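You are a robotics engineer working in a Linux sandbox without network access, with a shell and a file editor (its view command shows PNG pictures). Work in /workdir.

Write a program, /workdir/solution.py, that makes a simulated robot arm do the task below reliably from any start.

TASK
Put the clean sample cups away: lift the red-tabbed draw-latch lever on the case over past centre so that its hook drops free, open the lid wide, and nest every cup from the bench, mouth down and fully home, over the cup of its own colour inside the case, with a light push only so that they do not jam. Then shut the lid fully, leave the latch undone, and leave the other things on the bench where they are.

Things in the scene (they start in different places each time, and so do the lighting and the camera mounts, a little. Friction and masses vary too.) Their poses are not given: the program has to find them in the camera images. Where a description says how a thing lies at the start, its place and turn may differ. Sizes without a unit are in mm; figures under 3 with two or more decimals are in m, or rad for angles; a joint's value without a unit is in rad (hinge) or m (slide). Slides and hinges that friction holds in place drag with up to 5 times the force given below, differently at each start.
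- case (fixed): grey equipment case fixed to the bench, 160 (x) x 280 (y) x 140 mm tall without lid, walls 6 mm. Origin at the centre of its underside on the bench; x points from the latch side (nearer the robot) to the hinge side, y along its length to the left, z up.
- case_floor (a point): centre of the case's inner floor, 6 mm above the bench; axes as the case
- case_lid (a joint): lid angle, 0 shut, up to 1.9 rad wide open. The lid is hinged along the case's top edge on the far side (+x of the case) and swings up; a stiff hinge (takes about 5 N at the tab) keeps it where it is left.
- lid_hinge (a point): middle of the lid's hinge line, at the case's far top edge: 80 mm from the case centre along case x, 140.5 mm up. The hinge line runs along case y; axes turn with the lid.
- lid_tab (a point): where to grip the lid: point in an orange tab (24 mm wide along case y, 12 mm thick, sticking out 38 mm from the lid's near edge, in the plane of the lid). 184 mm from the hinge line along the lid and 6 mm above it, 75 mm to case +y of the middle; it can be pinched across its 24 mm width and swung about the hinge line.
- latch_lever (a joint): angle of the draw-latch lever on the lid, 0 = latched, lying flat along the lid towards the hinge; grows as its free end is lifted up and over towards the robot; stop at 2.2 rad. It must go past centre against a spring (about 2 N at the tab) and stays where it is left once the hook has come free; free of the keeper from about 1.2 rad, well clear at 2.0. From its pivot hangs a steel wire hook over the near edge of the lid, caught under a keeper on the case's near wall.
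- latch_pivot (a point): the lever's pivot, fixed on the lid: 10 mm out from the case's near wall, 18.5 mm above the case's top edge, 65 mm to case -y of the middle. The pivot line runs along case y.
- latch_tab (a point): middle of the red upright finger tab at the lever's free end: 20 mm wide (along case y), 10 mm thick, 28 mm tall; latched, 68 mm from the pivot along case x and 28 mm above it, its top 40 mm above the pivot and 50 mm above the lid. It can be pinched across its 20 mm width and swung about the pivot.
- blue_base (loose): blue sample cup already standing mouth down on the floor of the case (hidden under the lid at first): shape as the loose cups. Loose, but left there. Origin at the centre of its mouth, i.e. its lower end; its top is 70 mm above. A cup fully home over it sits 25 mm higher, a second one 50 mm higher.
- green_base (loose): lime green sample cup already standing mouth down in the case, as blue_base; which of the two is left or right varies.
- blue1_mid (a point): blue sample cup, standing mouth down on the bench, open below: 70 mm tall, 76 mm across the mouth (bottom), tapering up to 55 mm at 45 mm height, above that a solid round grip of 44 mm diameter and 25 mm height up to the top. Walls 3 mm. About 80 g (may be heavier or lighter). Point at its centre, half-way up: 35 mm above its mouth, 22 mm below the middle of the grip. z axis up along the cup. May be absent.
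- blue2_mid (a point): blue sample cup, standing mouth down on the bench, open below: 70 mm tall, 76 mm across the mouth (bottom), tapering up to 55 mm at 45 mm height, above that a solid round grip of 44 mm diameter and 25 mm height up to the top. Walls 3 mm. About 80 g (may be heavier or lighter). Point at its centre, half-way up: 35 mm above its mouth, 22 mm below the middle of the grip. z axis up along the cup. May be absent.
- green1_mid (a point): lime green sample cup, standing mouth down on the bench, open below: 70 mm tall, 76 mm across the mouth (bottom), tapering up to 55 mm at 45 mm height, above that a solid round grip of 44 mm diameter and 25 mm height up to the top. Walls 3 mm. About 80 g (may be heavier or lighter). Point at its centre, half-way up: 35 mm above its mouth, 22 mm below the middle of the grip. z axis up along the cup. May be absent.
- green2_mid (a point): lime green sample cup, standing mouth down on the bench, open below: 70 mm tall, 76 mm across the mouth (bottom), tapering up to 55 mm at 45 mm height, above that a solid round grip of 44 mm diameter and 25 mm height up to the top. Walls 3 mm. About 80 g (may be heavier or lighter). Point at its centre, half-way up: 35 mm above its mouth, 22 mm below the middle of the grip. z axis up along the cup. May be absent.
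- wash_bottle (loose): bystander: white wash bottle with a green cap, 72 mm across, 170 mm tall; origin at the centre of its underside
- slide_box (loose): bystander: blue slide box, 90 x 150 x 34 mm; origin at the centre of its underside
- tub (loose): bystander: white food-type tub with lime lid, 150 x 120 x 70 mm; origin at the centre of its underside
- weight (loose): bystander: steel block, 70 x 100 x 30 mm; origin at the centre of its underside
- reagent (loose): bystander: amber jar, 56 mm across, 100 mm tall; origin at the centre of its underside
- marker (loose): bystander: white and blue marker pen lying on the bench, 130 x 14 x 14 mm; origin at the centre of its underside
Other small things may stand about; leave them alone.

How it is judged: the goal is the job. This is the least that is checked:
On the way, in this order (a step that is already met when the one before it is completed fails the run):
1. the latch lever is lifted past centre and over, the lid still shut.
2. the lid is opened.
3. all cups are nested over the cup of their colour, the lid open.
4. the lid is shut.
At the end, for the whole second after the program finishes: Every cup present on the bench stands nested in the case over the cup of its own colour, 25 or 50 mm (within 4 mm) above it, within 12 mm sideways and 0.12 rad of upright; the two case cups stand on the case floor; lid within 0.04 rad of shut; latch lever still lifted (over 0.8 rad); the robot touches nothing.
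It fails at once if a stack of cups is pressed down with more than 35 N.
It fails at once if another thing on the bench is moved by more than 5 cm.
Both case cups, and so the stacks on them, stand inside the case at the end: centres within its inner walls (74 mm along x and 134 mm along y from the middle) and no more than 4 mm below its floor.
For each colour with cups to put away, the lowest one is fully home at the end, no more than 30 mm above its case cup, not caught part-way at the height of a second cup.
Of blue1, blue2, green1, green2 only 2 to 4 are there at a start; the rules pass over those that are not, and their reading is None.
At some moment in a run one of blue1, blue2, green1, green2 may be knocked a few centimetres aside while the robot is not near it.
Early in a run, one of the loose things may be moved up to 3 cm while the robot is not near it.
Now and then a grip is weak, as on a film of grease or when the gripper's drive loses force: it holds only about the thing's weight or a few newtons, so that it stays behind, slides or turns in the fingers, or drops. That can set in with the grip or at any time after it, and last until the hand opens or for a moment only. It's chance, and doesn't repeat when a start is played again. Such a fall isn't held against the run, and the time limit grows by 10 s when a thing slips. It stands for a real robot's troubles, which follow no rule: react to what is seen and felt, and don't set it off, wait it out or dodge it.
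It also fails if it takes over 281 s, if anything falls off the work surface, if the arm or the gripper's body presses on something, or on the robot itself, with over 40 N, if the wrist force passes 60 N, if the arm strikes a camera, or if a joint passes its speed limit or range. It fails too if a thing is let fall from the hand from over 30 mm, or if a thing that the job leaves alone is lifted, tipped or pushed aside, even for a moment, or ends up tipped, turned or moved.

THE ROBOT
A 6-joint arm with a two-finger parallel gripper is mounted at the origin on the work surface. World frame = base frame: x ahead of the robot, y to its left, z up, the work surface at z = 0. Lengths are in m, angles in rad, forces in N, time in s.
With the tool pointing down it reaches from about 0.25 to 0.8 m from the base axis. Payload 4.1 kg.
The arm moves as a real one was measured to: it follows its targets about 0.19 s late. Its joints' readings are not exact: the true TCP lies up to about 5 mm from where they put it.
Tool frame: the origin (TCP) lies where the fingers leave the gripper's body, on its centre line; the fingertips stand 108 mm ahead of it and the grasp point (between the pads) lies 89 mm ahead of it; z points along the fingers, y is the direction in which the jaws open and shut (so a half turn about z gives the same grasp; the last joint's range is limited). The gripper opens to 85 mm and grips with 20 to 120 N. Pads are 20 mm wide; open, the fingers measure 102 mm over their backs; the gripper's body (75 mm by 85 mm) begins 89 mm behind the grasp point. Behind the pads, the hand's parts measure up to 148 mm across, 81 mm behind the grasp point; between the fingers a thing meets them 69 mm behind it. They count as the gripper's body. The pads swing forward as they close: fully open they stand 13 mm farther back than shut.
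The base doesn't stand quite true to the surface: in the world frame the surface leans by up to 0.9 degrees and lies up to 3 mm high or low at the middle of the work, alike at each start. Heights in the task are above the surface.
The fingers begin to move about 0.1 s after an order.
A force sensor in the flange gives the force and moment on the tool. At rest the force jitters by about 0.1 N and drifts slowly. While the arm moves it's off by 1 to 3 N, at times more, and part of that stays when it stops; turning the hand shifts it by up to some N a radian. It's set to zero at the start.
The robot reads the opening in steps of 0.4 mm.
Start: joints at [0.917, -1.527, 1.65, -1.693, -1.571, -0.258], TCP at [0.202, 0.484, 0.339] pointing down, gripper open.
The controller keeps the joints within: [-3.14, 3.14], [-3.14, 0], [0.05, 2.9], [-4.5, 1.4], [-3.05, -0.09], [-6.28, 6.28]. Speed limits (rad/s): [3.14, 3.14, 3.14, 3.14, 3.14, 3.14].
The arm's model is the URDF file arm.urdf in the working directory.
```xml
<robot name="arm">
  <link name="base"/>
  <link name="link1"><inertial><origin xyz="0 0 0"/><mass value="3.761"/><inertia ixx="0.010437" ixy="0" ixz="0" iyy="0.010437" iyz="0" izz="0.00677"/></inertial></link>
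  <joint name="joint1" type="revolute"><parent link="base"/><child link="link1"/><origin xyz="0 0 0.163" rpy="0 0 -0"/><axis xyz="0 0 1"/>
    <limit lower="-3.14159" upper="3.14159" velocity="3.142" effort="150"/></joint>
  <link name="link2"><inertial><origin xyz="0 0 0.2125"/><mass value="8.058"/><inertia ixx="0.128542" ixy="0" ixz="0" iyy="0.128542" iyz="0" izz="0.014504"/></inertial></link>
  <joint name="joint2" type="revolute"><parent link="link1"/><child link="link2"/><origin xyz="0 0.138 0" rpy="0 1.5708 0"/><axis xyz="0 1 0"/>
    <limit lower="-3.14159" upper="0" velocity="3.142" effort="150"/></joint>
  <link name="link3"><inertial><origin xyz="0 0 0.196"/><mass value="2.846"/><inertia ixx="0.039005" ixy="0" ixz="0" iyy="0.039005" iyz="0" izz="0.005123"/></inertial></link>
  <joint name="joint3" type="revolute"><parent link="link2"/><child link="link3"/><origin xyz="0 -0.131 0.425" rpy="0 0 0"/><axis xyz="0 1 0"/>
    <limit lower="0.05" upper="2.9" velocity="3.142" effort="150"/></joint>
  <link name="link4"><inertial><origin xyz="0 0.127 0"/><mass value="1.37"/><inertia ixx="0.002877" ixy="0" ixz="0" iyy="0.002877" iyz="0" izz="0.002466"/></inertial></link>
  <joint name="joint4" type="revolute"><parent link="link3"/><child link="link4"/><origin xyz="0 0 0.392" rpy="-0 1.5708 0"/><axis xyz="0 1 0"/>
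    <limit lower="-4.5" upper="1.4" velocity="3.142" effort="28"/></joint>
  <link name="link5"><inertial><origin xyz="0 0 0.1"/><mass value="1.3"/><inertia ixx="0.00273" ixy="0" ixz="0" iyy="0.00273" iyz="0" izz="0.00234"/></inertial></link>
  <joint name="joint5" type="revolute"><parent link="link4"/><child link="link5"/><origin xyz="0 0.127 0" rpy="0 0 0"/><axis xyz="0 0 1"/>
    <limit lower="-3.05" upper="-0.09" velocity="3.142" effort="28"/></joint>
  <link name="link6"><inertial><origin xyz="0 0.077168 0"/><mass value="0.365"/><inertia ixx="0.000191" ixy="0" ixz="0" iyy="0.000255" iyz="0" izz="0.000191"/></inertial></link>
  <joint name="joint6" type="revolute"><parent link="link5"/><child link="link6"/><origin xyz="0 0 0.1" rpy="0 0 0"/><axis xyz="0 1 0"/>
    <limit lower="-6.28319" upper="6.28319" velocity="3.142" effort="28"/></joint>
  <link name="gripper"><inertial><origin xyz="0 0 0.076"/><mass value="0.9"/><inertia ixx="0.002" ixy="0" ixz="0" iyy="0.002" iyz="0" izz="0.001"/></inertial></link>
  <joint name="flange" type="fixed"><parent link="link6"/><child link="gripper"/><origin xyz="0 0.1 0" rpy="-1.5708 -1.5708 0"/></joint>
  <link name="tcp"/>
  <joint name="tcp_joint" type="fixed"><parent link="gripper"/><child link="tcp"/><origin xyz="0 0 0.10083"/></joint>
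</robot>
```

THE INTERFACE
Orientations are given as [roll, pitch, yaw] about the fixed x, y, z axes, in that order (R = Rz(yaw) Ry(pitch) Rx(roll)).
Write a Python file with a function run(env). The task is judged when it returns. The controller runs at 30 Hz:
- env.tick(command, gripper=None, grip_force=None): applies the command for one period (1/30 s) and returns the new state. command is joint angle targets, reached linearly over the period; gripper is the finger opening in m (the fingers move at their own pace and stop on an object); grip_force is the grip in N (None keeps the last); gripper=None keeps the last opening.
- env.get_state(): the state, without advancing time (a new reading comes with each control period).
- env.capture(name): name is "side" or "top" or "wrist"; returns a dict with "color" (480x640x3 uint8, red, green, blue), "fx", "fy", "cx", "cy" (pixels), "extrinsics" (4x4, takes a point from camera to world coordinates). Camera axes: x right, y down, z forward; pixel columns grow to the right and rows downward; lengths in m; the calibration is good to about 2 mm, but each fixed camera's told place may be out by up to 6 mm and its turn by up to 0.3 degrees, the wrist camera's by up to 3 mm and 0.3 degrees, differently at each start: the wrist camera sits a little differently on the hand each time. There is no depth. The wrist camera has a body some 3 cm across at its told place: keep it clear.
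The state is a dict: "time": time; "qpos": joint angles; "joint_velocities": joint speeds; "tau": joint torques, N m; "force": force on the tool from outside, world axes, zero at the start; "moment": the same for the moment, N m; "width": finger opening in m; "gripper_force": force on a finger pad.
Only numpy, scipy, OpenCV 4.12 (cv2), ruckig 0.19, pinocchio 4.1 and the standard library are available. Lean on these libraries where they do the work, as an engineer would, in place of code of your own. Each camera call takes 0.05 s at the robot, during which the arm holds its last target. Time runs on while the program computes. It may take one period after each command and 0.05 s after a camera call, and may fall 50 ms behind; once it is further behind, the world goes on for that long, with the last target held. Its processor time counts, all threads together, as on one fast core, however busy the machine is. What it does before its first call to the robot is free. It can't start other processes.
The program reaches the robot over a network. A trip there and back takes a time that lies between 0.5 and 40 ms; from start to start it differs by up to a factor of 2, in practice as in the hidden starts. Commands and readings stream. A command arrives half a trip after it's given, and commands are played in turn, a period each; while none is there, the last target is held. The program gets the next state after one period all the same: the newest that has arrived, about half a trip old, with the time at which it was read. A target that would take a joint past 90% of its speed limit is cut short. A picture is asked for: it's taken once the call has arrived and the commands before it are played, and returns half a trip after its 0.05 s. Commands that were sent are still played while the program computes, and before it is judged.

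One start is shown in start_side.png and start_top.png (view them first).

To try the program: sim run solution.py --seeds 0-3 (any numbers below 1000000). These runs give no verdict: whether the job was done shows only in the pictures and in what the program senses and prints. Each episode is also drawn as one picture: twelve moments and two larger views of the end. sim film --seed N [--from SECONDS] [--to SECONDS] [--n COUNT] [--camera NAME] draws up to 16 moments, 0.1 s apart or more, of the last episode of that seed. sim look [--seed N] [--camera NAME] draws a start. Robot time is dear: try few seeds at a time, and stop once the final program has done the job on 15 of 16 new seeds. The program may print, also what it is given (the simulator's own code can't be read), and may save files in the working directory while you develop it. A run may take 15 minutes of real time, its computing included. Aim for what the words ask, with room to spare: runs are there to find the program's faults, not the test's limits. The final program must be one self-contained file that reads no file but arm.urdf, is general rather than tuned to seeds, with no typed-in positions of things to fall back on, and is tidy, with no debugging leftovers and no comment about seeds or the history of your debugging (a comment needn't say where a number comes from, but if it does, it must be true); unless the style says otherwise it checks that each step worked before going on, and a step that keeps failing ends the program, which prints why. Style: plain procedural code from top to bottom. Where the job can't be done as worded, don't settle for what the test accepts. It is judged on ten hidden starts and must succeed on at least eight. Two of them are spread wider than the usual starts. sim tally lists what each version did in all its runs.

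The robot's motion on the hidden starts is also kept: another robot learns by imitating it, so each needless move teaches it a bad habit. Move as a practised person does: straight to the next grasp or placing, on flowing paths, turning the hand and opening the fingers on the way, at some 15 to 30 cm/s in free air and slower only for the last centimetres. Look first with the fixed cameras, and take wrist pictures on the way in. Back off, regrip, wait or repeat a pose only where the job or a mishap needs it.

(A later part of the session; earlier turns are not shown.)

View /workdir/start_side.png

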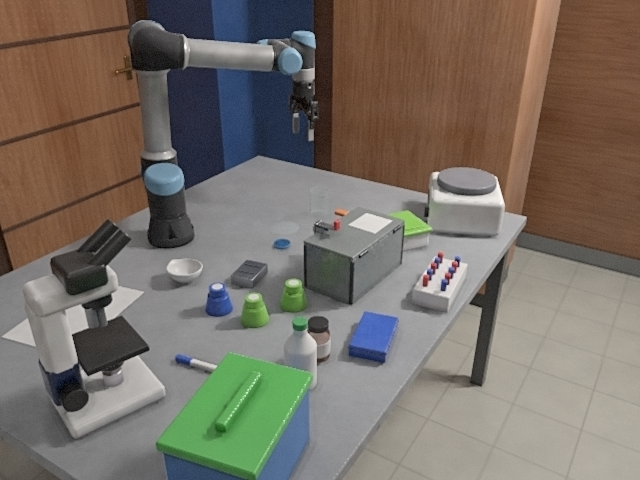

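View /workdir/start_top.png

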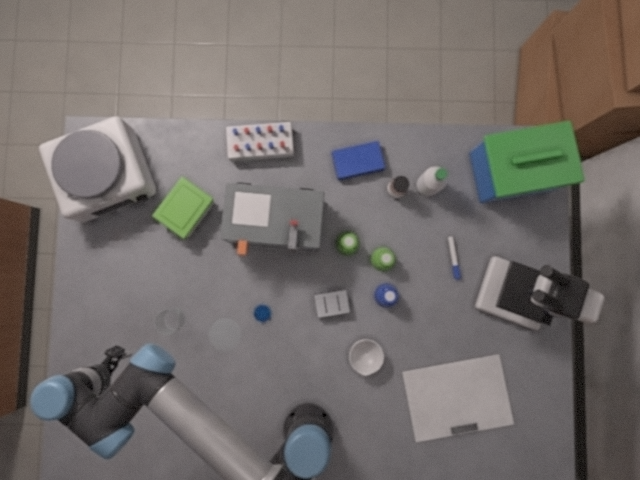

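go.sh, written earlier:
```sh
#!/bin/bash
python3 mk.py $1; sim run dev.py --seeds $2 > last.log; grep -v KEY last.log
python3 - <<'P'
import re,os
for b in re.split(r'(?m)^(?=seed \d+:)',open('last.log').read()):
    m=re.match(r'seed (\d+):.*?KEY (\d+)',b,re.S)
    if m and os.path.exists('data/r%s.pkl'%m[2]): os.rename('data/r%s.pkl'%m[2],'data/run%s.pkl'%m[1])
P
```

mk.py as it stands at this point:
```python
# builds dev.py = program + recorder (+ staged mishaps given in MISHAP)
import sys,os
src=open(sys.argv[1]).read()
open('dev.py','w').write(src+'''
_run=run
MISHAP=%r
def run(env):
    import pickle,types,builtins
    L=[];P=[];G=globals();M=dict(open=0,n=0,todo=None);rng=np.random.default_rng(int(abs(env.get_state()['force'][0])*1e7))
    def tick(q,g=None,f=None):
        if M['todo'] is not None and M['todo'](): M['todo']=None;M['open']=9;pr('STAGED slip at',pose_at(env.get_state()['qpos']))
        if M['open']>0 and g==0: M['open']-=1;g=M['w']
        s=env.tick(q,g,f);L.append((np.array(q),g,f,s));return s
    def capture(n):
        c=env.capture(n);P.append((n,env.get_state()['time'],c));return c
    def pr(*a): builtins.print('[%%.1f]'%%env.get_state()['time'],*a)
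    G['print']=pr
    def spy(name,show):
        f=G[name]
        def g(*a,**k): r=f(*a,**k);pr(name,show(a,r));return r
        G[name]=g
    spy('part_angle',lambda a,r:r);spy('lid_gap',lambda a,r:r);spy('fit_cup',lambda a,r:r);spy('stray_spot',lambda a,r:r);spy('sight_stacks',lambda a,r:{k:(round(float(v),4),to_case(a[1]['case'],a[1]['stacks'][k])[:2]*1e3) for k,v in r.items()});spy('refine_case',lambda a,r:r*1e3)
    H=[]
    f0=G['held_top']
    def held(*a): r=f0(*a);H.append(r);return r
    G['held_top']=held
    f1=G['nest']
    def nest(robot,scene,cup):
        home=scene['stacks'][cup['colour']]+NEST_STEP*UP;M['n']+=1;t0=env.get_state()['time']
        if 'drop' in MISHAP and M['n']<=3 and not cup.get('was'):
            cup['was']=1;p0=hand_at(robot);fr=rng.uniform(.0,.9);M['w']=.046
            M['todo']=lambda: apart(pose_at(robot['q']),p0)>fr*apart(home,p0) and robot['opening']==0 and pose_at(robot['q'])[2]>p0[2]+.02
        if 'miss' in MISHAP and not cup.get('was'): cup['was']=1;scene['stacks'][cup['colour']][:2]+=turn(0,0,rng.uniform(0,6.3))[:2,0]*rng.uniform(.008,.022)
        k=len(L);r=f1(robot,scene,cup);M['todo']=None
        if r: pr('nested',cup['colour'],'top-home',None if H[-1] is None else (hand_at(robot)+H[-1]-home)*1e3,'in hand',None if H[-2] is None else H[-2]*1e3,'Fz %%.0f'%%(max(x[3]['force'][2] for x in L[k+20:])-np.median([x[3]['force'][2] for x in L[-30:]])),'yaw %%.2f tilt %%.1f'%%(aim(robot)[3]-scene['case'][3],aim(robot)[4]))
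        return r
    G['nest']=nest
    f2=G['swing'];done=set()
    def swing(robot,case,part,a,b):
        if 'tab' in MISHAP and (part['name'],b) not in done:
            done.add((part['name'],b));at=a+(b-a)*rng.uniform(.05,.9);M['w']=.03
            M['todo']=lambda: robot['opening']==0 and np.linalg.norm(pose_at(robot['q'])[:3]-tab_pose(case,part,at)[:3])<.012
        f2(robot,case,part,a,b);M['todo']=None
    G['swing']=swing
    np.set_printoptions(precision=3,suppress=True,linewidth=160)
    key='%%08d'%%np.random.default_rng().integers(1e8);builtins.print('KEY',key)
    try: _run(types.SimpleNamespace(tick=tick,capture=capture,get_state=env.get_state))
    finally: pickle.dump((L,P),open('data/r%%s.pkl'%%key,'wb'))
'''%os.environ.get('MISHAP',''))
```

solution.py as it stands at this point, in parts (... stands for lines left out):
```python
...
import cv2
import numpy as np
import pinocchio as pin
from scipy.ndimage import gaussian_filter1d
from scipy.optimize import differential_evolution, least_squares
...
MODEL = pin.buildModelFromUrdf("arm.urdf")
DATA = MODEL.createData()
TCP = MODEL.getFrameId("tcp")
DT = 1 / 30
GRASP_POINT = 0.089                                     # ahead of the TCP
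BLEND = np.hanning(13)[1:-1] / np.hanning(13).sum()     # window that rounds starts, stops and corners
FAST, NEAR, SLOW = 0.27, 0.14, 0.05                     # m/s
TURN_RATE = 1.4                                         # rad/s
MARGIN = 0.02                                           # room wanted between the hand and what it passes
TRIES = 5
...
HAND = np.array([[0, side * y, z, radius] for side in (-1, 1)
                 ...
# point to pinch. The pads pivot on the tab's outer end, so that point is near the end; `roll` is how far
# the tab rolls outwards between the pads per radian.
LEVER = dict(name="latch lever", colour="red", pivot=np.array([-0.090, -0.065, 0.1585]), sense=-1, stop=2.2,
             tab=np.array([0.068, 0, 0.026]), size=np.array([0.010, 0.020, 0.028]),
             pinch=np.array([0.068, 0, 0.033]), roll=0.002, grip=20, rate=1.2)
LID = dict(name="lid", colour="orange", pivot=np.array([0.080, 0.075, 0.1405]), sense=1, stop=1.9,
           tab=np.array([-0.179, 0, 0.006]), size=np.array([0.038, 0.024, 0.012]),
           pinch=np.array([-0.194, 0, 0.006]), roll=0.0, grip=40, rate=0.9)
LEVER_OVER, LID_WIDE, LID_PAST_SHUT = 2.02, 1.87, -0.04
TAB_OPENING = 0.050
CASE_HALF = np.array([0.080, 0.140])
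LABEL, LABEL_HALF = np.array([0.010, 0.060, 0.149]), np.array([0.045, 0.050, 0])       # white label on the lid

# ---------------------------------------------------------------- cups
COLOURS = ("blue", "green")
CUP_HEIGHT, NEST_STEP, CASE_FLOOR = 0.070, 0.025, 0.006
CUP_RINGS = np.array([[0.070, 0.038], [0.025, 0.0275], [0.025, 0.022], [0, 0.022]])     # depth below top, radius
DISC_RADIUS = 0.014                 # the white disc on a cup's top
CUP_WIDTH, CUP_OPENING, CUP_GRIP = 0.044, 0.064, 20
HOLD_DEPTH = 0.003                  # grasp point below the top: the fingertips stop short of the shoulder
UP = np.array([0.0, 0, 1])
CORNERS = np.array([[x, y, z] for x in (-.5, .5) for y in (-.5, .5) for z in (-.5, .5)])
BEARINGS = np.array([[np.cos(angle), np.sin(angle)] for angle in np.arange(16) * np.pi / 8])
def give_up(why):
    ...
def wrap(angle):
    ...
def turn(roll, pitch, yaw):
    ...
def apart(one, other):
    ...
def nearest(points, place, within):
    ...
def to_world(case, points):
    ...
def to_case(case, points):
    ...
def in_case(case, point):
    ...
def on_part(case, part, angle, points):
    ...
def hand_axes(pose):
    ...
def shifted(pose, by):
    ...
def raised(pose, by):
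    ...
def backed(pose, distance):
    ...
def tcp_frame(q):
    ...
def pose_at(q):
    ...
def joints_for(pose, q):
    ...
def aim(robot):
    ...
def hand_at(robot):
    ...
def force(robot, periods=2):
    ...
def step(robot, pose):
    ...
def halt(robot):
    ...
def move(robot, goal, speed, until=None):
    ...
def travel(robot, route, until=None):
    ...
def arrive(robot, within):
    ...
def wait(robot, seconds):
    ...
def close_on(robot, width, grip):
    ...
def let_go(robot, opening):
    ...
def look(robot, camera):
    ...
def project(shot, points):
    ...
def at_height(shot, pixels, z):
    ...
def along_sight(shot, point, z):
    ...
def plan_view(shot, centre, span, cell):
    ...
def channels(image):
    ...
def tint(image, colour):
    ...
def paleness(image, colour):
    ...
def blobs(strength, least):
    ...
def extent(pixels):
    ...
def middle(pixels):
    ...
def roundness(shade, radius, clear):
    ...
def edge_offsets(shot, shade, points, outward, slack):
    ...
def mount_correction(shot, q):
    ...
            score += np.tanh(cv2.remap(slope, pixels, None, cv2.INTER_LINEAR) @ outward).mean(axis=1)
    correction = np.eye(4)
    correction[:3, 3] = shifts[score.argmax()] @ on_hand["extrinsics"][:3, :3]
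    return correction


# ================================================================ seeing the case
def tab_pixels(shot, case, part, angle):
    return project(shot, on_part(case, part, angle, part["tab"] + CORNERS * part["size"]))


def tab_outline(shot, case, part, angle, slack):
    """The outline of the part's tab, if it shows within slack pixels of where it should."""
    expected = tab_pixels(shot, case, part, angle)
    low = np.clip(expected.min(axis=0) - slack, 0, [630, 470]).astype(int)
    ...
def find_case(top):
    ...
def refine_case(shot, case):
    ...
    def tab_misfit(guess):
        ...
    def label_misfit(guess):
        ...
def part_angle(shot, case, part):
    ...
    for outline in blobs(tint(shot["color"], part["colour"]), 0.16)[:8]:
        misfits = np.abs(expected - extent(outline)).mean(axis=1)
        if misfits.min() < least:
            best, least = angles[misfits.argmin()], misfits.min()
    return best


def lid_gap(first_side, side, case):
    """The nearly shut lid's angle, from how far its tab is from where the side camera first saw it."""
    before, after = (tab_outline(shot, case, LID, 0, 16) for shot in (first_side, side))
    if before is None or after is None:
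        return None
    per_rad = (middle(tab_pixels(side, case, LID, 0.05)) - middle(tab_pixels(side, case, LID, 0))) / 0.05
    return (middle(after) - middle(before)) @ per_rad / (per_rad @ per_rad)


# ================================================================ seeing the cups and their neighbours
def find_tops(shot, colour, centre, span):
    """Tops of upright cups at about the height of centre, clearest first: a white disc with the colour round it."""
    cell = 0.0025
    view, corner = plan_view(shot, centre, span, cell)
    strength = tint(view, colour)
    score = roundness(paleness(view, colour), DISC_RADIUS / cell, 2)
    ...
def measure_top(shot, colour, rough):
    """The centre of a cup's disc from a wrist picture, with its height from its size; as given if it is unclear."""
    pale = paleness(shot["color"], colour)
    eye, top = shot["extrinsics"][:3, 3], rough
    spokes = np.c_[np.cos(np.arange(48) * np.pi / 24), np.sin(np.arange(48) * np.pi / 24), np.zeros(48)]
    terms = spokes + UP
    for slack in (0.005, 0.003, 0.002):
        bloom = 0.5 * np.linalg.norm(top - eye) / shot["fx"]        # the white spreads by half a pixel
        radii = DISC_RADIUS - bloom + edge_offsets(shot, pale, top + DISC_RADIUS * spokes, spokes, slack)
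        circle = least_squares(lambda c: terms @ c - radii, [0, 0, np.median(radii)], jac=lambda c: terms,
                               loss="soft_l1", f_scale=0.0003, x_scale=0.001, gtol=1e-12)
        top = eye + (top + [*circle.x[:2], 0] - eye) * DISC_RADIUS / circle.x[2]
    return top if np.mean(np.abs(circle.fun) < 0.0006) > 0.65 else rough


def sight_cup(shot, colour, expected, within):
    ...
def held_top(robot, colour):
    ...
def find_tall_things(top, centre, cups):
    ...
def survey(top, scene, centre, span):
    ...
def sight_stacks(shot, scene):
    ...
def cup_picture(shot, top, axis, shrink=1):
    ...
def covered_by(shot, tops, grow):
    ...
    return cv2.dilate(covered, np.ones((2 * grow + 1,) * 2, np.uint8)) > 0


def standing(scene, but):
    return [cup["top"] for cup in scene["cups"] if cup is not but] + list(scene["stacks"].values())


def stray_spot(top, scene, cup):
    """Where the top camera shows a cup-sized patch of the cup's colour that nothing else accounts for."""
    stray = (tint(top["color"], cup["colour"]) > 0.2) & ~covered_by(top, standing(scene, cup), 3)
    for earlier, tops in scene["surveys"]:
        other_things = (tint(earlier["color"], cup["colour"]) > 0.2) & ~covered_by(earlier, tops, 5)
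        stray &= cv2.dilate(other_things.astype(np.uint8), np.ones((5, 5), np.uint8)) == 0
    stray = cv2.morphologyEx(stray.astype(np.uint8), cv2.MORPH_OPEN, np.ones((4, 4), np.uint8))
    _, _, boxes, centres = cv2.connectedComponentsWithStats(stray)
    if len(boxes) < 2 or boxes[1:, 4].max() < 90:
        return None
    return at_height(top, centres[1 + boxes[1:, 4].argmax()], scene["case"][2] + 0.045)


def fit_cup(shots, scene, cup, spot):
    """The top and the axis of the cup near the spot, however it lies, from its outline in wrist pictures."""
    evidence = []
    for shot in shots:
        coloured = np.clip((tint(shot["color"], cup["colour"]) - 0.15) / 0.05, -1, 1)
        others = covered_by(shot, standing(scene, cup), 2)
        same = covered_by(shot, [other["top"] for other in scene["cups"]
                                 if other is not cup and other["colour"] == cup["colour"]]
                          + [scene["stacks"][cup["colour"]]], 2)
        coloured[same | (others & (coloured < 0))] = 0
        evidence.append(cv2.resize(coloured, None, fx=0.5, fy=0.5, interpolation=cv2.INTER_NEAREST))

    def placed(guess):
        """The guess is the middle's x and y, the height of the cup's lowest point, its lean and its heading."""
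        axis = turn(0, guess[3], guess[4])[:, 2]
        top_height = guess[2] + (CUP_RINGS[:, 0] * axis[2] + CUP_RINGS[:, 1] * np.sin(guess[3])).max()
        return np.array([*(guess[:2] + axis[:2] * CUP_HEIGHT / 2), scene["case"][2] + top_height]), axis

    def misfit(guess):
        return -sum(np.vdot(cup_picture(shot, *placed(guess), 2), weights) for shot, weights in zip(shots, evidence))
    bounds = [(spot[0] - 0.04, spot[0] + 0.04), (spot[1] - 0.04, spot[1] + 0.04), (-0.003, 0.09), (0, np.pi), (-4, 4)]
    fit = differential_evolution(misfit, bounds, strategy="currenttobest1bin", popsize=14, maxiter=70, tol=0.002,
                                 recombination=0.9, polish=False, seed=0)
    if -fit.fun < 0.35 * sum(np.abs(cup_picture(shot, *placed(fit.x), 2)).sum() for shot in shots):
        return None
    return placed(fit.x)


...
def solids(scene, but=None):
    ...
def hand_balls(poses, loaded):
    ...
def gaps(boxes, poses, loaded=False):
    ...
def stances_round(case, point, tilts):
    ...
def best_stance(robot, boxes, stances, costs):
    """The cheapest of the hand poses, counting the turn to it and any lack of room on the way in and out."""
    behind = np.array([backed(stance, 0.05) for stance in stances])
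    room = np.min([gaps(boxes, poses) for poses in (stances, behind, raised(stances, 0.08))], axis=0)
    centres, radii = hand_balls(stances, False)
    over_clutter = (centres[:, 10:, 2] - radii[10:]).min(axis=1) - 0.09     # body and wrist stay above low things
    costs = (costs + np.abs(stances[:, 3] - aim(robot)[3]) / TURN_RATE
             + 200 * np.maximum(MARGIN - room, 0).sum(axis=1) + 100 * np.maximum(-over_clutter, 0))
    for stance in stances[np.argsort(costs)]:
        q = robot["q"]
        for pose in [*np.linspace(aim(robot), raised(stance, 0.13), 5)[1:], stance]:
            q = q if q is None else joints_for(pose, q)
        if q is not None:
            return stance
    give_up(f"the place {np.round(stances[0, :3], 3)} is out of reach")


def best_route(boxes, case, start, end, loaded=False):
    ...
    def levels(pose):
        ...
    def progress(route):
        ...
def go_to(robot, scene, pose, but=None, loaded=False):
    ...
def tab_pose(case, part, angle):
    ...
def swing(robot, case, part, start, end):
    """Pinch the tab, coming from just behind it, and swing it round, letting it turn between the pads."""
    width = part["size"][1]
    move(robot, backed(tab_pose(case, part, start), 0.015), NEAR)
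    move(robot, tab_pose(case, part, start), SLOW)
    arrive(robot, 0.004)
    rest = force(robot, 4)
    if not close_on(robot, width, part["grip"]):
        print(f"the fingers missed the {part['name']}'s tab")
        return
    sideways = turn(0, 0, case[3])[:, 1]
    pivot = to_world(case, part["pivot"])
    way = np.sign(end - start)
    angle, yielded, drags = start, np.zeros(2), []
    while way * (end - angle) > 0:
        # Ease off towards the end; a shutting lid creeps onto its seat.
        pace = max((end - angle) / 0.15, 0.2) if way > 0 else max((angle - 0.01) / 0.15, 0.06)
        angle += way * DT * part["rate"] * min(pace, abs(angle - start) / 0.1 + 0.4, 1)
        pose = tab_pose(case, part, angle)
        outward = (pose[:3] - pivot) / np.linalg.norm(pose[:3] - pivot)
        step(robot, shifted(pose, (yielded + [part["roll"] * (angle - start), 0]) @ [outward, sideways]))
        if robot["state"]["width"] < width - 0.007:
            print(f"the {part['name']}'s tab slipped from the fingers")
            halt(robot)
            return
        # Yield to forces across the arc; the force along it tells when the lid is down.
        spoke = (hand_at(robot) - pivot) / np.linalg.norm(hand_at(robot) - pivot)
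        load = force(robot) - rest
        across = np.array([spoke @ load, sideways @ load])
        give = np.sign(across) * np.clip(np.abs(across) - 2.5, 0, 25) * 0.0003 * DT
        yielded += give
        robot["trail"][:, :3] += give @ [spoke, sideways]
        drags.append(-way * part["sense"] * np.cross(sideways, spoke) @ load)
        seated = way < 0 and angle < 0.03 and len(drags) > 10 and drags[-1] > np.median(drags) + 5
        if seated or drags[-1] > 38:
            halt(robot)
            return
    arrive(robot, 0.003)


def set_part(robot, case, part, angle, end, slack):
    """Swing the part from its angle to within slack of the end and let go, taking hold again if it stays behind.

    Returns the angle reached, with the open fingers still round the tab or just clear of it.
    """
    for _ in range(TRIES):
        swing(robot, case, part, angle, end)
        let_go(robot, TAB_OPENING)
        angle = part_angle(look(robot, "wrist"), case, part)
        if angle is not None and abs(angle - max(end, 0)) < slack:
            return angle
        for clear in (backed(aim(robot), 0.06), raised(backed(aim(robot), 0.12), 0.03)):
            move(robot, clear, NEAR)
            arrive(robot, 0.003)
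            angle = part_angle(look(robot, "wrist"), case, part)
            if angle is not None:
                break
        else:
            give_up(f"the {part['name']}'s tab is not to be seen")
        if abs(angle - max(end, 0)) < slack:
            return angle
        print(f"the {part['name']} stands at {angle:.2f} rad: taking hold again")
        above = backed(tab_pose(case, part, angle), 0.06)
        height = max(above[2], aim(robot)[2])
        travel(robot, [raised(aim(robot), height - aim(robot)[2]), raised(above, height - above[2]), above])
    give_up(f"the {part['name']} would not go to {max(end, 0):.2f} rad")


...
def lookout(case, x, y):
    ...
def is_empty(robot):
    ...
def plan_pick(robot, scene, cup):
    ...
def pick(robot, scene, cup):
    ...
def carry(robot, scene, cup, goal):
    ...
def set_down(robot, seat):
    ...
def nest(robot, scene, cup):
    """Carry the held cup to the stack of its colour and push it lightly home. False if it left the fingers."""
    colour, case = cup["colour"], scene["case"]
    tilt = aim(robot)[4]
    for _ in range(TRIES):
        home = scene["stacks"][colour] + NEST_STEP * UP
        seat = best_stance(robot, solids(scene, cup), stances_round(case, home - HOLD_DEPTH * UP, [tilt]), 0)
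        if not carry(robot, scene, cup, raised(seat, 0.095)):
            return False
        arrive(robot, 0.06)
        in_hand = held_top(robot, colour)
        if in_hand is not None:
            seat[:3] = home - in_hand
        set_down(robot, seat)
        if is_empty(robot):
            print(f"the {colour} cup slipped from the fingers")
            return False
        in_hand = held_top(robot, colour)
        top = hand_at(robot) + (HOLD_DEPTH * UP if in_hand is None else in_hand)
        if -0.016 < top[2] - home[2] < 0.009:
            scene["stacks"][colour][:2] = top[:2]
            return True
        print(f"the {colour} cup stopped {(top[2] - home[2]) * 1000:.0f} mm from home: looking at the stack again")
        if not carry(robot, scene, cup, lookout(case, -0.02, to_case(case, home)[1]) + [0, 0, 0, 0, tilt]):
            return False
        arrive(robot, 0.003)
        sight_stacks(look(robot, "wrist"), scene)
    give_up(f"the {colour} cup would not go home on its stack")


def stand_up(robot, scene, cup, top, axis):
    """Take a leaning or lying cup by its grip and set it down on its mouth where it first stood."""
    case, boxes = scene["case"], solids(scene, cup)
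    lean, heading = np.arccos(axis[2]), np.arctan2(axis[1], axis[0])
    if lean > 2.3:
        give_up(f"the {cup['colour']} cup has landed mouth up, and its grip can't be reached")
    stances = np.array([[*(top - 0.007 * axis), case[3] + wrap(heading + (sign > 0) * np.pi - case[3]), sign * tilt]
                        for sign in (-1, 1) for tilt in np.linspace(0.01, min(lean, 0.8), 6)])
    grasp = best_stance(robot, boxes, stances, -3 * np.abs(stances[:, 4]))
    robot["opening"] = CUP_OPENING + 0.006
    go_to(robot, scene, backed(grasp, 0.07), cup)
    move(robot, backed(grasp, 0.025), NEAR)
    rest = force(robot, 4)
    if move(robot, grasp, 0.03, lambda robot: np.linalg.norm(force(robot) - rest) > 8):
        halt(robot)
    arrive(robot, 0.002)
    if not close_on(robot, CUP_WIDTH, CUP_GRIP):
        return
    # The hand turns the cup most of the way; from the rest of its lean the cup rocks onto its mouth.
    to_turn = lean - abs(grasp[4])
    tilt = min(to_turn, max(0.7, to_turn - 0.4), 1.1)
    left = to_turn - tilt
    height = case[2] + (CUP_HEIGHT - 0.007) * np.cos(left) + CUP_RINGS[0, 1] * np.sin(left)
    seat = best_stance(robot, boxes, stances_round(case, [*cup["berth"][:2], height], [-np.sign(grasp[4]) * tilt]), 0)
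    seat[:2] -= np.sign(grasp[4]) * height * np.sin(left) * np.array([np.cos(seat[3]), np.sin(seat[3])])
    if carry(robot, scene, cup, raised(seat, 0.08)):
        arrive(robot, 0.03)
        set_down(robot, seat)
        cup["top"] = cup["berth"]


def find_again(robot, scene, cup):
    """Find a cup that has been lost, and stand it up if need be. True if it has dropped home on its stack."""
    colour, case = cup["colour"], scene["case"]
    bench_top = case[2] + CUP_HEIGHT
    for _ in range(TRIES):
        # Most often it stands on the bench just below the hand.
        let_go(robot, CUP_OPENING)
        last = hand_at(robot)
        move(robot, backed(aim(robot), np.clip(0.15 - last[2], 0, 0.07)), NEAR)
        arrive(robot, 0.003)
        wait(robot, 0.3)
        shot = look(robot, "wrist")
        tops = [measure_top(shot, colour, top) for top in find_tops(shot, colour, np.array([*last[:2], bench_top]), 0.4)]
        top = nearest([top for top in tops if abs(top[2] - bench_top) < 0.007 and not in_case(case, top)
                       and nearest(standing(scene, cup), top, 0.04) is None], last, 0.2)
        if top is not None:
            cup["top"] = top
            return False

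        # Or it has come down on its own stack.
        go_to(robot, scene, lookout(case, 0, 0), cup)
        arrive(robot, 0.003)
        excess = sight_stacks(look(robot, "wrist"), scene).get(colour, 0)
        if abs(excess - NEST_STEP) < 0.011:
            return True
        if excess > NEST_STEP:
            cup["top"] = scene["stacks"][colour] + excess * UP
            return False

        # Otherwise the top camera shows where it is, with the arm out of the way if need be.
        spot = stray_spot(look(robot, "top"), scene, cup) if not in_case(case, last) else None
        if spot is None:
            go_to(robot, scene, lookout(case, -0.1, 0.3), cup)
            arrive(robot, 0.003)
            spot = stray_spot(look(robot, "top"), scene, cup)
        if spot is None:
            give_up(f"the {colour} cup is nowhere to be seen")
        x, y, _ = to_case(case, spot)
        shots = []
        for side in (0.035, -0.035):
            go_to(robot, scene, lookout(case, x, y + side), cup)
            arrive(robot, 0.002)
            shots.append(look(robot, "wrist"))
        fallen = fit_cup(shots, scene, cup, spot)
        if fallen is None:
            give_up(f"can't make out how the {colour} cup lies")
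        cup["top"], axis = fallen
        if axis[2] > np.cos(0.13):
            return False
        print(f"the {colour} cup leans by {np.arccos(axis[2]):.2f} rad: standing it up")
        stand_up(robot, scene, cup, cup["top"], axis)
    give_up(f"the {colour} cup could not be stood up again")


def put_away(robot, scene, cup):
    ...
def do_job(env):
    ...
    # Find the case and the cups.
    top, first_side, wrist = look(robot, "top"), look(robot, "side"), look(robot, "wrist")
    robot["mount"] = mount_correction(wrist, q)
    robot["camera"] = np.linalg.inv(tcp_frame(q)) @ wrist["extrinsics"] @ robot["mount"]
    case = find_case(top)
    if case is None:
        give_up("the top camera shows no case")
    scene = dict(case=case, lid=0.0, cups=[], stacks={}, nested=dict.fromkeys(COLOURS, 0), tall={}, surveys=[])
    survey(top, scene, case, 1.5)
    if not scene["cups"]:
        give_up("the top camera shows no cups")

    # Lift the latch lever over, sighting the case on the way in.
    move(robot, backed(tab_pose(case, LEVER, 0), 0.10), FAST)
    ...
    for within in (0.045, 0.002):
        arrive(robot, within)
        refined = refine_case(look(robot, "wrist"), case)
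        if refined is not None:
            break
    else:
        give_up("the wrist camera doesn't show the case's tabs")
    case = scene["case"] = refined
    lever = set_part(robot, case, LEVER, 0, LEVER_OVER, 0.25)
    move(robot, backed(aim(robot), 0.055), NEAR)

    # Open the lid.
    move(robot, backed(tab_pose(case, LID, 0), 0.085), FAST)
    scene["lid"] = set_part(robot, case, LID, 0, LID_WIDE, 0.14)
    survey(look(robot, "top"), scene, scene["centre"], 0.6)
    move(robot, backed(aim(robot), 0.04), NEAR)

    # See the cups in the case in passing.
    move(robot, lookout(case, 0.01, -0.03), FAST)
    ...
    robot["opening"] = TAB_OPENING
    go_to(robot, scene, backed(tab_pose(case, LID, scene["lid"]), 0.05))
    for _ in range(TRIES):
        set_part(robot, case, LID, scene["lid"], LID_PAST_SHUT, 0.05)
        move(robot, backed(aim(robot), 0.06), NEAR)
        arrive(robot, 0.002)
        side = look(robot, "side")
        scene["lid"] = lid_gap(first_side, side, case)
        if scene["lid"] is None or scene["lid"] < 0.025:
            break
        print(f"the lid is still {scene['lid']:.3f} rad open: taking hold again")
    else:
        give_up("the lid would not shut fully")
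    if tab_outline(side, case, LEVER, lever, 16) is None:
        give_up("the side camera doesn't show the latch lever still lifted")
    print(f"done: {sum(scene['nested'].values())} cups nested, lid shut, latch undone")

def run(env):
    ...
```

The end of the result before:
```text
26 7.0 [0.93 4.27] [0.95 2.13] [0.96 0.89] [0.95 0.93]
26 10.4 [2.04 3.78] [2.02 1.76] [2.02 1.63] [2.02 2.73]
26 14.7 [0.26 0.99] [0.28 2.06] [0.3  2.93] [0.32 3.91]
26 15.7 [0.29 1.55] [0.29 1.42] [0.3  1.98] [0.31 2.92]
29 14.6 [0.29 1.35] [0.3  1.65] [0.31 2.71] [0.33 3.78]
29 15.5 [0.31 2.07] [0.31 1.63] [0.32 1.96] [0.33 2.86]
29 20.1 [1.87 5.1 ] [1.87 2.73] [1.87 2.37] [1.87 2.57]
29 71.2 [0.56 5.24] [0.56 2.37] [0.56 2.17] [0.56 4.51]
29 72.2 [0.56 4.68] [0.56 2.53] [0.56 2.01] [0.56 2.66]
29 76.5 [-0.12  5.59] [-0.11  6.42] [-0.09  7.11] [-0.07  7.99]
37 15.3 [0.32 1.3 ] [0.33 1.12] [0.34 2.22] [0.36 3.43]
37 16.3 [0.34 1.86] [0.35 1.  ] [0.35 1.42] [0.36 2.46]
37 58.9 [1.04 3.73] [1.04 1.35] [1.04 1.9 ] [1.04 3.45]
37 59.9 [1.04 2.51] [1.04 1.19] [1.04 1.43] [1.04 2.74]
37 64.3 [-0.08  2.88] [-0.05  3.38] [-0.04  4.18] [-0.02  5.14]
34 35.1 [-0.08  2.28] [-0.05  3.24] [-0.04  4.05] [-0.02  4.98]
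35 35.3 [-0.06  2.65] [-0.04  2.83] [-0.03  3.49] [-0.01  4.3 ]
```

```bash
cd /workdir; python3 - <<'E'
s=open('solution.py').read()
def rep(a,b,n=1):
    global s
    assert s.count(a)>=1,a
    s=s.replace(a,b)
rep("roll=0.0, grip=40, rate=0.9)","roll=0.0, grip=30, rate=0.9)")
rep("2.02, 1.87, -0.04","2.02, 1.85, -0.04")
rep('''def tab_pixels(shot, case, part, angle):
    return project(shot, on_part(case, part, angle, part["tab"] + CORNERS * part["size"]))''','''def tab_pixels(shot, case, part, angle):
    """The corners of the part's tab in the picture, drawn in a little for its rounded edges."""
    return project(shot, on_part(case, part, angle, part["tab"] + CORNERS * (part["size"] - 0.002)))''')
a=s.index('def lid_gap');b=s.index('# ================================================================ seeing the cups')
s=s[:a]+'''def low_lid_angle(side, scene, roughly):
    """The angle of a lid that is less than half open, from where its tab has gone since the first side picture.

    The wrist camera looks along the tab's path at these angles, and can't tell them as well.
    """
    case = scene["case"]
    before, now = tab_outline(scene["first_side"], case, LID, 0, 16), tab_outline(side, case, LID, roughly, 16)
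    if before is None or now is None:
        return None
    angles = roughly + np.arange(-0.2, 0.2, 0.004)
    expected = middle(np.array([tab_pixels(side, case, LID, angle) for angle in angles]))
    camera_error = middle(before) - middle(tab_pixels(side, case, LID, 0))
    return angles[np.linalg.norm(expected + camera_error - middle(now), axis=1).argmin()]


'''+s[b:]
rep("bloom = 0.5 * np.linalg.norm(top - eye) / shot[\"fx\"]        # the white spreads by half a pixel","bloom = 0.3 * np.linalg.norm(top - eye) / shot[\"fx\"]        # the white spreads by a part of a pixel")
rep('''def set_part(robot, case, part, angle, end, slack):''','''def set_part(robot, scene, part, angle, end, slack):''')
rep('''    """
    for _ in range(TRIES):
        swing(''','''    """
    case = scene["case"]
    for _ in range(TRIES):
        swing(''')
rep('''tab is not to be seen")
''','''tab is not to be seen")
        if part is LID and angle < 0.7:
            from_side = low_lid_angle(look(robot, "side"), scene, angle)
            angle = angle if from_side is None else from_side
''')
rep("set_part(robot, case, L","set_part(robot, scene, L")
rep('''        seated = way < 0 and angle < 0.03 and len(drags) > 10 and drags[-1] > np.median(drags) + 5
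        if seated or drags[-1] > 38:
''','''        robot["grip"] = float(np.clip(2 * np.median(drags), part["grip"], 50))
        near_stop = angle < 0.03 if way < 0 else angle > part["stop"] - 0.25
        if drags[-1] > 38 or (near_stop and len(drags) > 10 and drags[-1] > np.median(drags) + 5):
''')
rep("# Yield to forces across the arc; the force along it tells when the lid is down.","# Yield to forces across the arc. The drag along it sets the grip, and tells when a stop is met.")
rep("pace = max((end - angle) / 0.15, 0.2) if","pace = max((end - angle) / 0.2, 0.2) if")
rep('''tall={}, surveys=[])''','''tall={}, surveys=[],
                 first_side=first_side)''')
rep('''        scene["lid"] = lid_gap(first_side, side, case)
        if scene["lid"] is None or scene["lid"] < 0.025:
            break
''','''        scene["lid"] = low_lid_angle(side, scene, 0)
        if scene["lid"] is None:
            give_up("the side camera doesn't show that the lid is shut")
        if scene["lid"] < 0.025:
            break
''')
# fallen cups
a=s.index('def stray_spot');b=s.index('    def placed(guess)')
s=s[:a]+'''def lookalikes(scene, colour):
    """The top camera's pixels where something other than a cup has shown the colour."""
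    seen = np.any([(tint(top["color"], colour) > 0.2) & ~covered_by(top, tops, 5) for top, tops in scene["surveys"]], axis=0)
    return cv2.dilate(seen.astype(np.uint8), np.ones((5, 5), np.uint8))


def stray_spot(top, scene, cup):
    """Where the top camera shows a cup-sized patch of the cup's colour that nothing else accounts for."""
    stray = ((tint(top["color"], cup["colour"]) > 0.2) & ~covered_by(top, standing(scene, cup), 3)
             & (lookalikes(scene, cup["colour"]) == 0))
    stray = cv2.morphologyEx(stray.astype(np.uint8), cv2.MORPH_OPEN, np.ones((4, 4), np.uint8))
    _, _, boxes, centres = cv2.connectedComponentsWithStats(stray)
    if len(boxes) < 2 or boxes[1:, 4].max() < 90:
        return None
    return at_height(top, centres[1 + boxes[1:, 4].argmax()], scene["case"][2] + 0.06)


def fit_cup(shots, scene, cup, spot):
    """The top and the axis of the cup near the spot, however it lies, from its outline in wrist pictures."""
    colour = cup["colour"]
    same_colour = [other["top"] for other in scene["cups"] if other is not cup and other["colour"] == colour]
    not_cups = lookalikes(scene, colour)
    evidence = []
    for shot in shots:
        coloured = np.clip((tint(shot["color"], colour) - 0.15) / 0.05, -1, 1)
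        coloured[covered_by(shot, standing(scene, cup), 2) & (coloured < 0)] = 0
        coloured[covered_by(shot, same_colour + [scene["stacks"][colour]], 2)] = 0
        pixels = np.dstack(np.meshgrid(np.arange(0, 640, 2), np.arange(0, 480, 2)))
        in_top = project(scene["surveys"][0][0], at_height(shot, pixels, 0.035)).astype(np.float32)
        coloured = coloured[::2, ::2].copy()
        coloured[(cv2.remap(not_cups, in_top, None, cv2.INTER_NEAREST) > 0) & (coloured > 0)] = 0
        evidence.append(coloured)

'''+s[b:]
rep('''    bounds = [(spot[0] - 0.04, spot[0] + 0.04), (spot[1] - 0.04, spot[1] + 0.04), (-0.003, 0.09), (0, np.pi), (-4, 4)]
    fit = differential_evolution(misfit, bounds, strategy="currenttobest1bin", popsize=14, maxiter=70, tol=0.002,
                                 recombination=0.9, polish=False, seed=0)
''','''    place = [(spot[0] - 0.045, spot[0] + 0.045), (spot[1] - 0.045, spot[1] + 0.045), (-0.005, 0.15)]
    fit = min((differential_evolution(misfit, place + attitude, strategy="currenttobest1bin", popsize=10, maxiter=60,
                                      tol=0.002, recombination=0.9, polish=False, seed=0)
               for attitude in ([(0, 1.2), (-4, 4)], [(1, np.pi), (-2, 2)], [(1, np.pi), (1.1, 5.2)])),
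              key=lambda fit: fit.fun)
''')
rep('''             + 200 * np.maximum(MARGIN - room, 0).sum(axis=1) + 100 * np.maximum(-over_clutter, 0))''','''             + (200 * np.maximum(MARGIN - room, 0) + 2000 * np.maximum(-room, 0)).sum(axis=1)
             + 100 * np.maximum(-over_clutter, 0))''')
rep('''    robot["opening"] = CUP_OPENING + 0.006
    go_to(robot, scene, backed(grasp, 0.07), cup)
    move(robot, backed(grasp, 0.025), NEAR)
    rest = force(robot, 4)
    if move(robot, grasp, 0.03, lambda robot: np.linalg.norm(force(robot) - rest) > 8):
''','''    if gaps(boxes, np.array([grasp, backed(grasp, 0.04)])).min() < -0.003:
        give_up(f"the {cup['colour']} cup has fallen where there is no room for the hand")
    go_to(robot, scene, backed(grasp, 0.07), cup)
    arrive(robot, 0.02)
    rest = force(robot, 4)
    if move(robot, grasp, 0.035, lambda robot: np.linalg.norm(force(robot) - rest) > 7):
''')
rep("move(robot, backed(aim(robot), np.clip(0.15 - last[2], 0, 0.07)), NEAR)","move(robot, backed(aim(robot), np.clip(0.15 - last[2], 0.03, 0.07)), NEAR)")
open('solution.py','w').write(s)
m=open('mk.py').read()
m=m.replace("spy('lid_gap'","spy('low_lid_angle'")
m=m.replace("        if 'miss' in","""        if 'tip' in MISHAP and not cup.get('was') and M['n']<=3:
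            cup['was']=1;p=aim(robot);y=rng.uniform(-1.5,1.5);move(robot,raised(p,.08),.2);p=raised(p,.02);p[3]=y;move(robot,raised(p,.06),.2);p[4]=.95;move(robot,raised(p,.05),.2);move(robot,p,.1);arrive(robot,.002);pr('STAGED tip');let_go(robot,.07);move(robot,backed(p,.06),.1);p=raised(aim(robot),.05);p[4]=0;move(robot,p,.2);return False
        if 'miss' in""")
open('mk.py','w').write(m)
E
MISHAP=tab ./go.sh solution.py 26,42 | grep -v -E "drawn|printed|refine|sight"; MISHAP=drop ./go.sh solution.py 40,43,44 | grep -v -E "drawn|printed|part_angle|refine"; MISHAP=tip ./go.sh solution.py 0,1,5 | grep -v -E "drawn|printed|part_angle|refine|sight"
```

```text
seed 26: ran (56.11 s, 0.08 s of it while the program computed)
  peaks (forces smoothed over 0.04 s; joint_speed as a share of its limit): {'wrist_N': 31.25, 'joint_speed': 0.43}
    [5.0] STAGED slip at [0.487 0.101 0.236 0.075 0.011]
    [5.5] the latch lever's tab slipped from the fingers
    [6.0] part_angle 0.96
    [7.0] part_angle 0.96
    [7.0] the latch lever stands at 0.96 rad: taking hold again
    [10.4] part_angle 2.0
    [13.7] STAGED slip at [0.437 0.238 0.199 0.076 0.415]
    [14.2] the lid's tab slipped from the fingers
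    [14.7] part_angle 0.28
    [15.7] part_angle 0.28
    [15.7] low_lid_angle 0.3720000000000003
    [15.7] the lid stands at 0.37 rad: taking hold again
    [20.2] part_angle 1.82
    [27.9] nested green top-home [ 0.121 -0.071 -1.718] in hand [-0.373 -0.215  0.531] Fz 12 yaw 0.79 tilt 0.0
    [35.4] nested blue top-home [ 0.031 -0.004  0.852] in hand [-0.537 -0.056 -1.832] Fz 9 yaw 0.79 tilt 0.0
    [43.4] nested green top-home [ 0.006 -0.091 -2.303] in hand [ 0.497  0.663 -0.025] Fz 11 yaw 0.79 tilt 0.0
    [46.8] STAGED slip at [0.673 0.257 0.333 0.077 0.422]
    [47.3] the lid's tab slipped from the fingers
    [47.8] part_angle 1.76
    [48.8] part_angle 1.76
    [48.8] the lid stands at 1.76 rad: taking hold again
    [53.8] part_angle 0.0
    [54.8] low_lid_angle 1.6653345369377348e-16
    [54.8] done: 3 cups nested, lid shut, latch undone
seed 42: ran (29.3 s, 0.06 s of it while the program computed)
  peaks (forces smoothed over 0.04 s; joint_speed as a share of its limit): {'wrist_N': 16.08, 'joint_speed': 0.26}
    [5.0] STAGED slip at [0.519 0.136 0.235 0.079 0.073]
    [5.5] the latch lever's tab slipped from the fingers
    [6.0] part_angle 0.96
    [7.0] part_angle 0.9400000000000001
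    [7.0] the latch lever stands at 0.94 rad: taking hold again
    [10.4] part_angle 2.04
    [13.7] STAGED slip at [0.468 0.273 0.199 0.08  0.477]
    [14.2] the lid's tab slipped from the fingers
    [14.7] part_angle 0.32
    [15.6] part_angle 0.34
    [15.7] low_lid_angle 0.5360000000000004
    [15.7] the lid stands at 0.54 rad: taking hold again
    [17.5] the fingers missed the lid's tab
    [17.9] part_angle 0.34
    [18.9] part_angle 0.34
    [18.9] low_lid_angle 0.5360000000000004
    [18.9] the lid stands at 0.54 rad: taking hold again
    [20.5] the fingers missed the lid's tab
    [20.9] part_angle 0.34
    [21.9] part_angle 0.34
    [22.0] low_lid_angle 0.5360000000000004
    [22.0] the lid stands at 0.54 rad: taking hold again
    [23.5] the fingers missed the lid's tab
    [24.0] part_angle 0.34
    [24.9] part_angle 0.34
    [25.0] low_lid_angle 0.5360000000000004
    [25.0] the lid stands at 0.54 rad: taking hold again
    [26.5] the fingers missed the lid's tab
    [27.0] part_angle 0.34
    [27.9] part_angle 0.34
    [28.0] low_lid_angle 0.5360000000000004
    [28.0] the lid stands at 0.54 rad: taking hold again
    [28.0] stopped: the lid would not go to 1.85 rad
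2 run
seed 40: ran (74.97 s, 1.22 s of it while the program computed)
  peaks (forces smoothed over 0.04 s; joint_speed as a share of its limit): {'wrist_N': 25.51, 'joint_speed': 0.45}
    [13.6] sight_stacks {'blue': (0.0122, array([-1.308, 67.147])), 'green': (0.0053, array([ -2.541, -57.721]))}
    [18.9] STAGED slip at [ 0.5   -0.04   0.27  -0.847  0.   ]
    [19.4] the blue cup slipped from the fingers
    [21.9] sight_stacks {'blue': (-0.0005, array([ 0.829, 68.608])), 'green': (-0.001, array([ -0.155, -56.558]))}
    [23.7] stray_spot [ 0.487 -0.024  0.062]
    [27.9] fit_cup (array([0.507, 0.004, 0.162]), array([-0.   ,  0.1  ,  0.995]))
    [33.3] nested blue top-home [ 1.354 -0.462 -0.677] in hand [-1.63   3.458 -1.879] Fz 8 yaw -0.79 tilt 0.0
    [38.1] STAGED slip at [ 0.526 -0.132  0.166 -0.966 -0.   ]
    [38.6] the blue cup slipped from the fingers
    [42.6] the blue cup slipped from the fingers
    [49.6] nested blue top-home [ 0.101 -0.05   0.84 ] in hand [-0.268  0.311  0.635] Fz 9 yaw -0.79 tilt 0.0
    [58.1] nested green top-home [ 0.419 -0.277 -0.872] in hand [-2.254 -0.644 -0.643] Fz 12 yaw 0.52 tilt 0.0
    [66.2] nested green top-home [-0.093 -0.136  0.569] in hand [1.123 0.793 2.07 ] Fz 10 yaw 0.79 tilt -0.0
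    [73.6] low_lid_angle 1.6653345369377348e-16
    [73.6] done: 4 cups nested, lid shut, latch undone
seed 43: ran (46.16 s, 0.07 s of it while the program computed)
  peaks (forces smoothed over 0.04 s; joint_speed as a share of its limit): {'wrist_N': 34.57, 'joint_speed': 0.5}
    [13.8] sight_stacks {'blue': (0.0113, array([ -5.894, -62.628])), 'green': (0.0027, array([-2.709, 57.499]))}
    [18.0] STAGED slip at [ 0.637 -0.133  0.18  -1.269 -0.   ]
    [18.5] the blue cup slipped from the fingers
    [25.2] nested blue top-home [ 0.149 -0.119  2.785] in hand [ 0.937  0.946 -0.653] Fz 13 yaw -2.36 tilt -0.0
    [29.1] STAGED slip at [ 0.496 -0.162  0.149 -2.227  0.   ]
    [29.6] the green cup slipped from the fingers
    [37.0] nested green top-home [ 0.126 -0.059  0.129] in hand [ 0.28   0.419 -3.35 ] Fz 11 yaw -2.36 tilt -0.0
    [44.9] low_lid_angle 0.00400000000000017
    [44.9] done: 2 cups nested, lid shut, latch undone
seed 44: ran (27.78 s, 1.54 s of it while the program computed)
  peaks (forces smoothed over 0.04 s; joint_speed as a share of its limit): {'wrist_N': 17.43, 'joint_speed': 0.33}
    [13.8] sight_stacks {'blue': (0.0199, array([  0.715, -55.599])), 'green': (0.0036, array([-13.238,  66.041]))}
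    [17.8] STAGED slip at [ 0.629 -0.011  0.239  0.61  -0.   ]
    [18.3] the green cup slipped from the fingers
    [20.6] sight_stacks {'blue': (0.0009, array([ 12.321, -60.204])), 'green': (-0.0037, array([-9.808, 66.902]))}
    [22.4] stray_spot [0.596 0.102 0.064]
    [26.5] fit_cup (array([0.59 , 0.122, 0.033]), array([-0.6  ,  0.704, -0.379]))
    [26.5] the green cup leans by 1.96 rad: standing it up
    [26.5] stopped: the green cup has fallen where there is no room for the hand
3 run
seed 0: ran (70.38 s, 2.51 s of it while the program computed)
  peaks (forces smoothed over 0.04 s; joint_speed as a share of its limit): {'wrist_N': 23.15, 'joint_speed': 0.84}
    [18.6] STAGED tip
    [23.0] stray_spot None
    [24.8] stray_spot [ 0.499 -0.02   0.064]
    [30.4] fit_cup (array([ 0.516, -0.019,  0.069]), array([-0.002, -0.001,  1.   ]))
    [36.2] nested blue top-home [ 0.147 -0.266  1.094] in hand [0.322 1.053 5.141] Fz 10 yaw 0.79 tilt 0.0
    [43.3] STAGED tip
    [52.8] nested green top-home [ 0.378 -0.108 -0.845] in hand [-0.144  0.242 -0.709] Fz 9 yaw -0.79 tilt 0.0
    [61.9] nested green top-home [ 0.106  0.146 -2.649] in hand [-0.423  0.548  1.668] Fz 8 yaw -0.79 tilt 0.0
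    [69.0] low_lid_angle 0.00400000000000017
    [69.0] done: 3 cups nested, lid shut, latch undone
seed 1: ran (56.95 s, 1.41 s of it while the program computed)
  peaks (forces smoothed over 0.04 s; joint_speed as a share of its limit): {'wrist_N': 33.2, 'joint_speed': 0.89}
    [18.8] STAGED tip
    [27.8] nested green top-home [ 0.043  0.07  -3.401] in hand [-0.703  0.417 -4.591] Fz 9 yaw -0.79 tilt 0.0
    [33.7] STAGED tip
    [38.2] stray_spot [ 0.482 -0.275  0.063]
    [42.1] fit_cup (array([ 0.497, -0.308,  0.068]), array([0.004, 0.   , 1.   ]))
    [48.0] nested blue top-home [0.029 0.    0.287] in hand [0.17  0.859 5.35 ] Fz 10 yaw 0.79 tilt 0.0
    [55.6] low_lid_angle 1.6653345369377348e-16
    [55.6] done: 2 cups nested, lid shut, latch undone
seed 5: ran (73.23 s, 2.83 s of it while the program computed)
  peaks (forces smoothed over 0.04 s; joint_speed as a share of its limit): {'wrist_N': 25.87, 'joint_speed': 0.83}
    [18.9] STAGED tip
    [23.7] stray_spot [ 0.508 -0.145  0.063]
    [27.6] fit_cup (array([ 0.521, -0.157,  0.068]), array([0.   , 0.001, 1.   ]))
    [33.5] nested green top-home [ 0.138 -0.025 -2.203] in hand [-0.353 -0.433  4.322] Fz 9 yaw 0.52 tilt 0.0
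    [40.8] STAGED tip
    [45.9] stray_spot [ 0.564 -0.392  0.063]
    [50.8] fit_cup (array([ 0.593, -0.401,  0.075]), array([0.132, 0.178, 0.975]))
    [50.8] the green cup leans by 0.22 rad: standing it up
    [64.5] nested green top-home [ 0.056 -0.209 -0.221] in hand [0.115 0.105 2.089] Fz 11 yaw 1.05 tilt 0.0
    [71.9] low_lid_angle 0.00400000000000017
    [71.9] done: 2 cups nested, lid shut, latch undone
3 run
```

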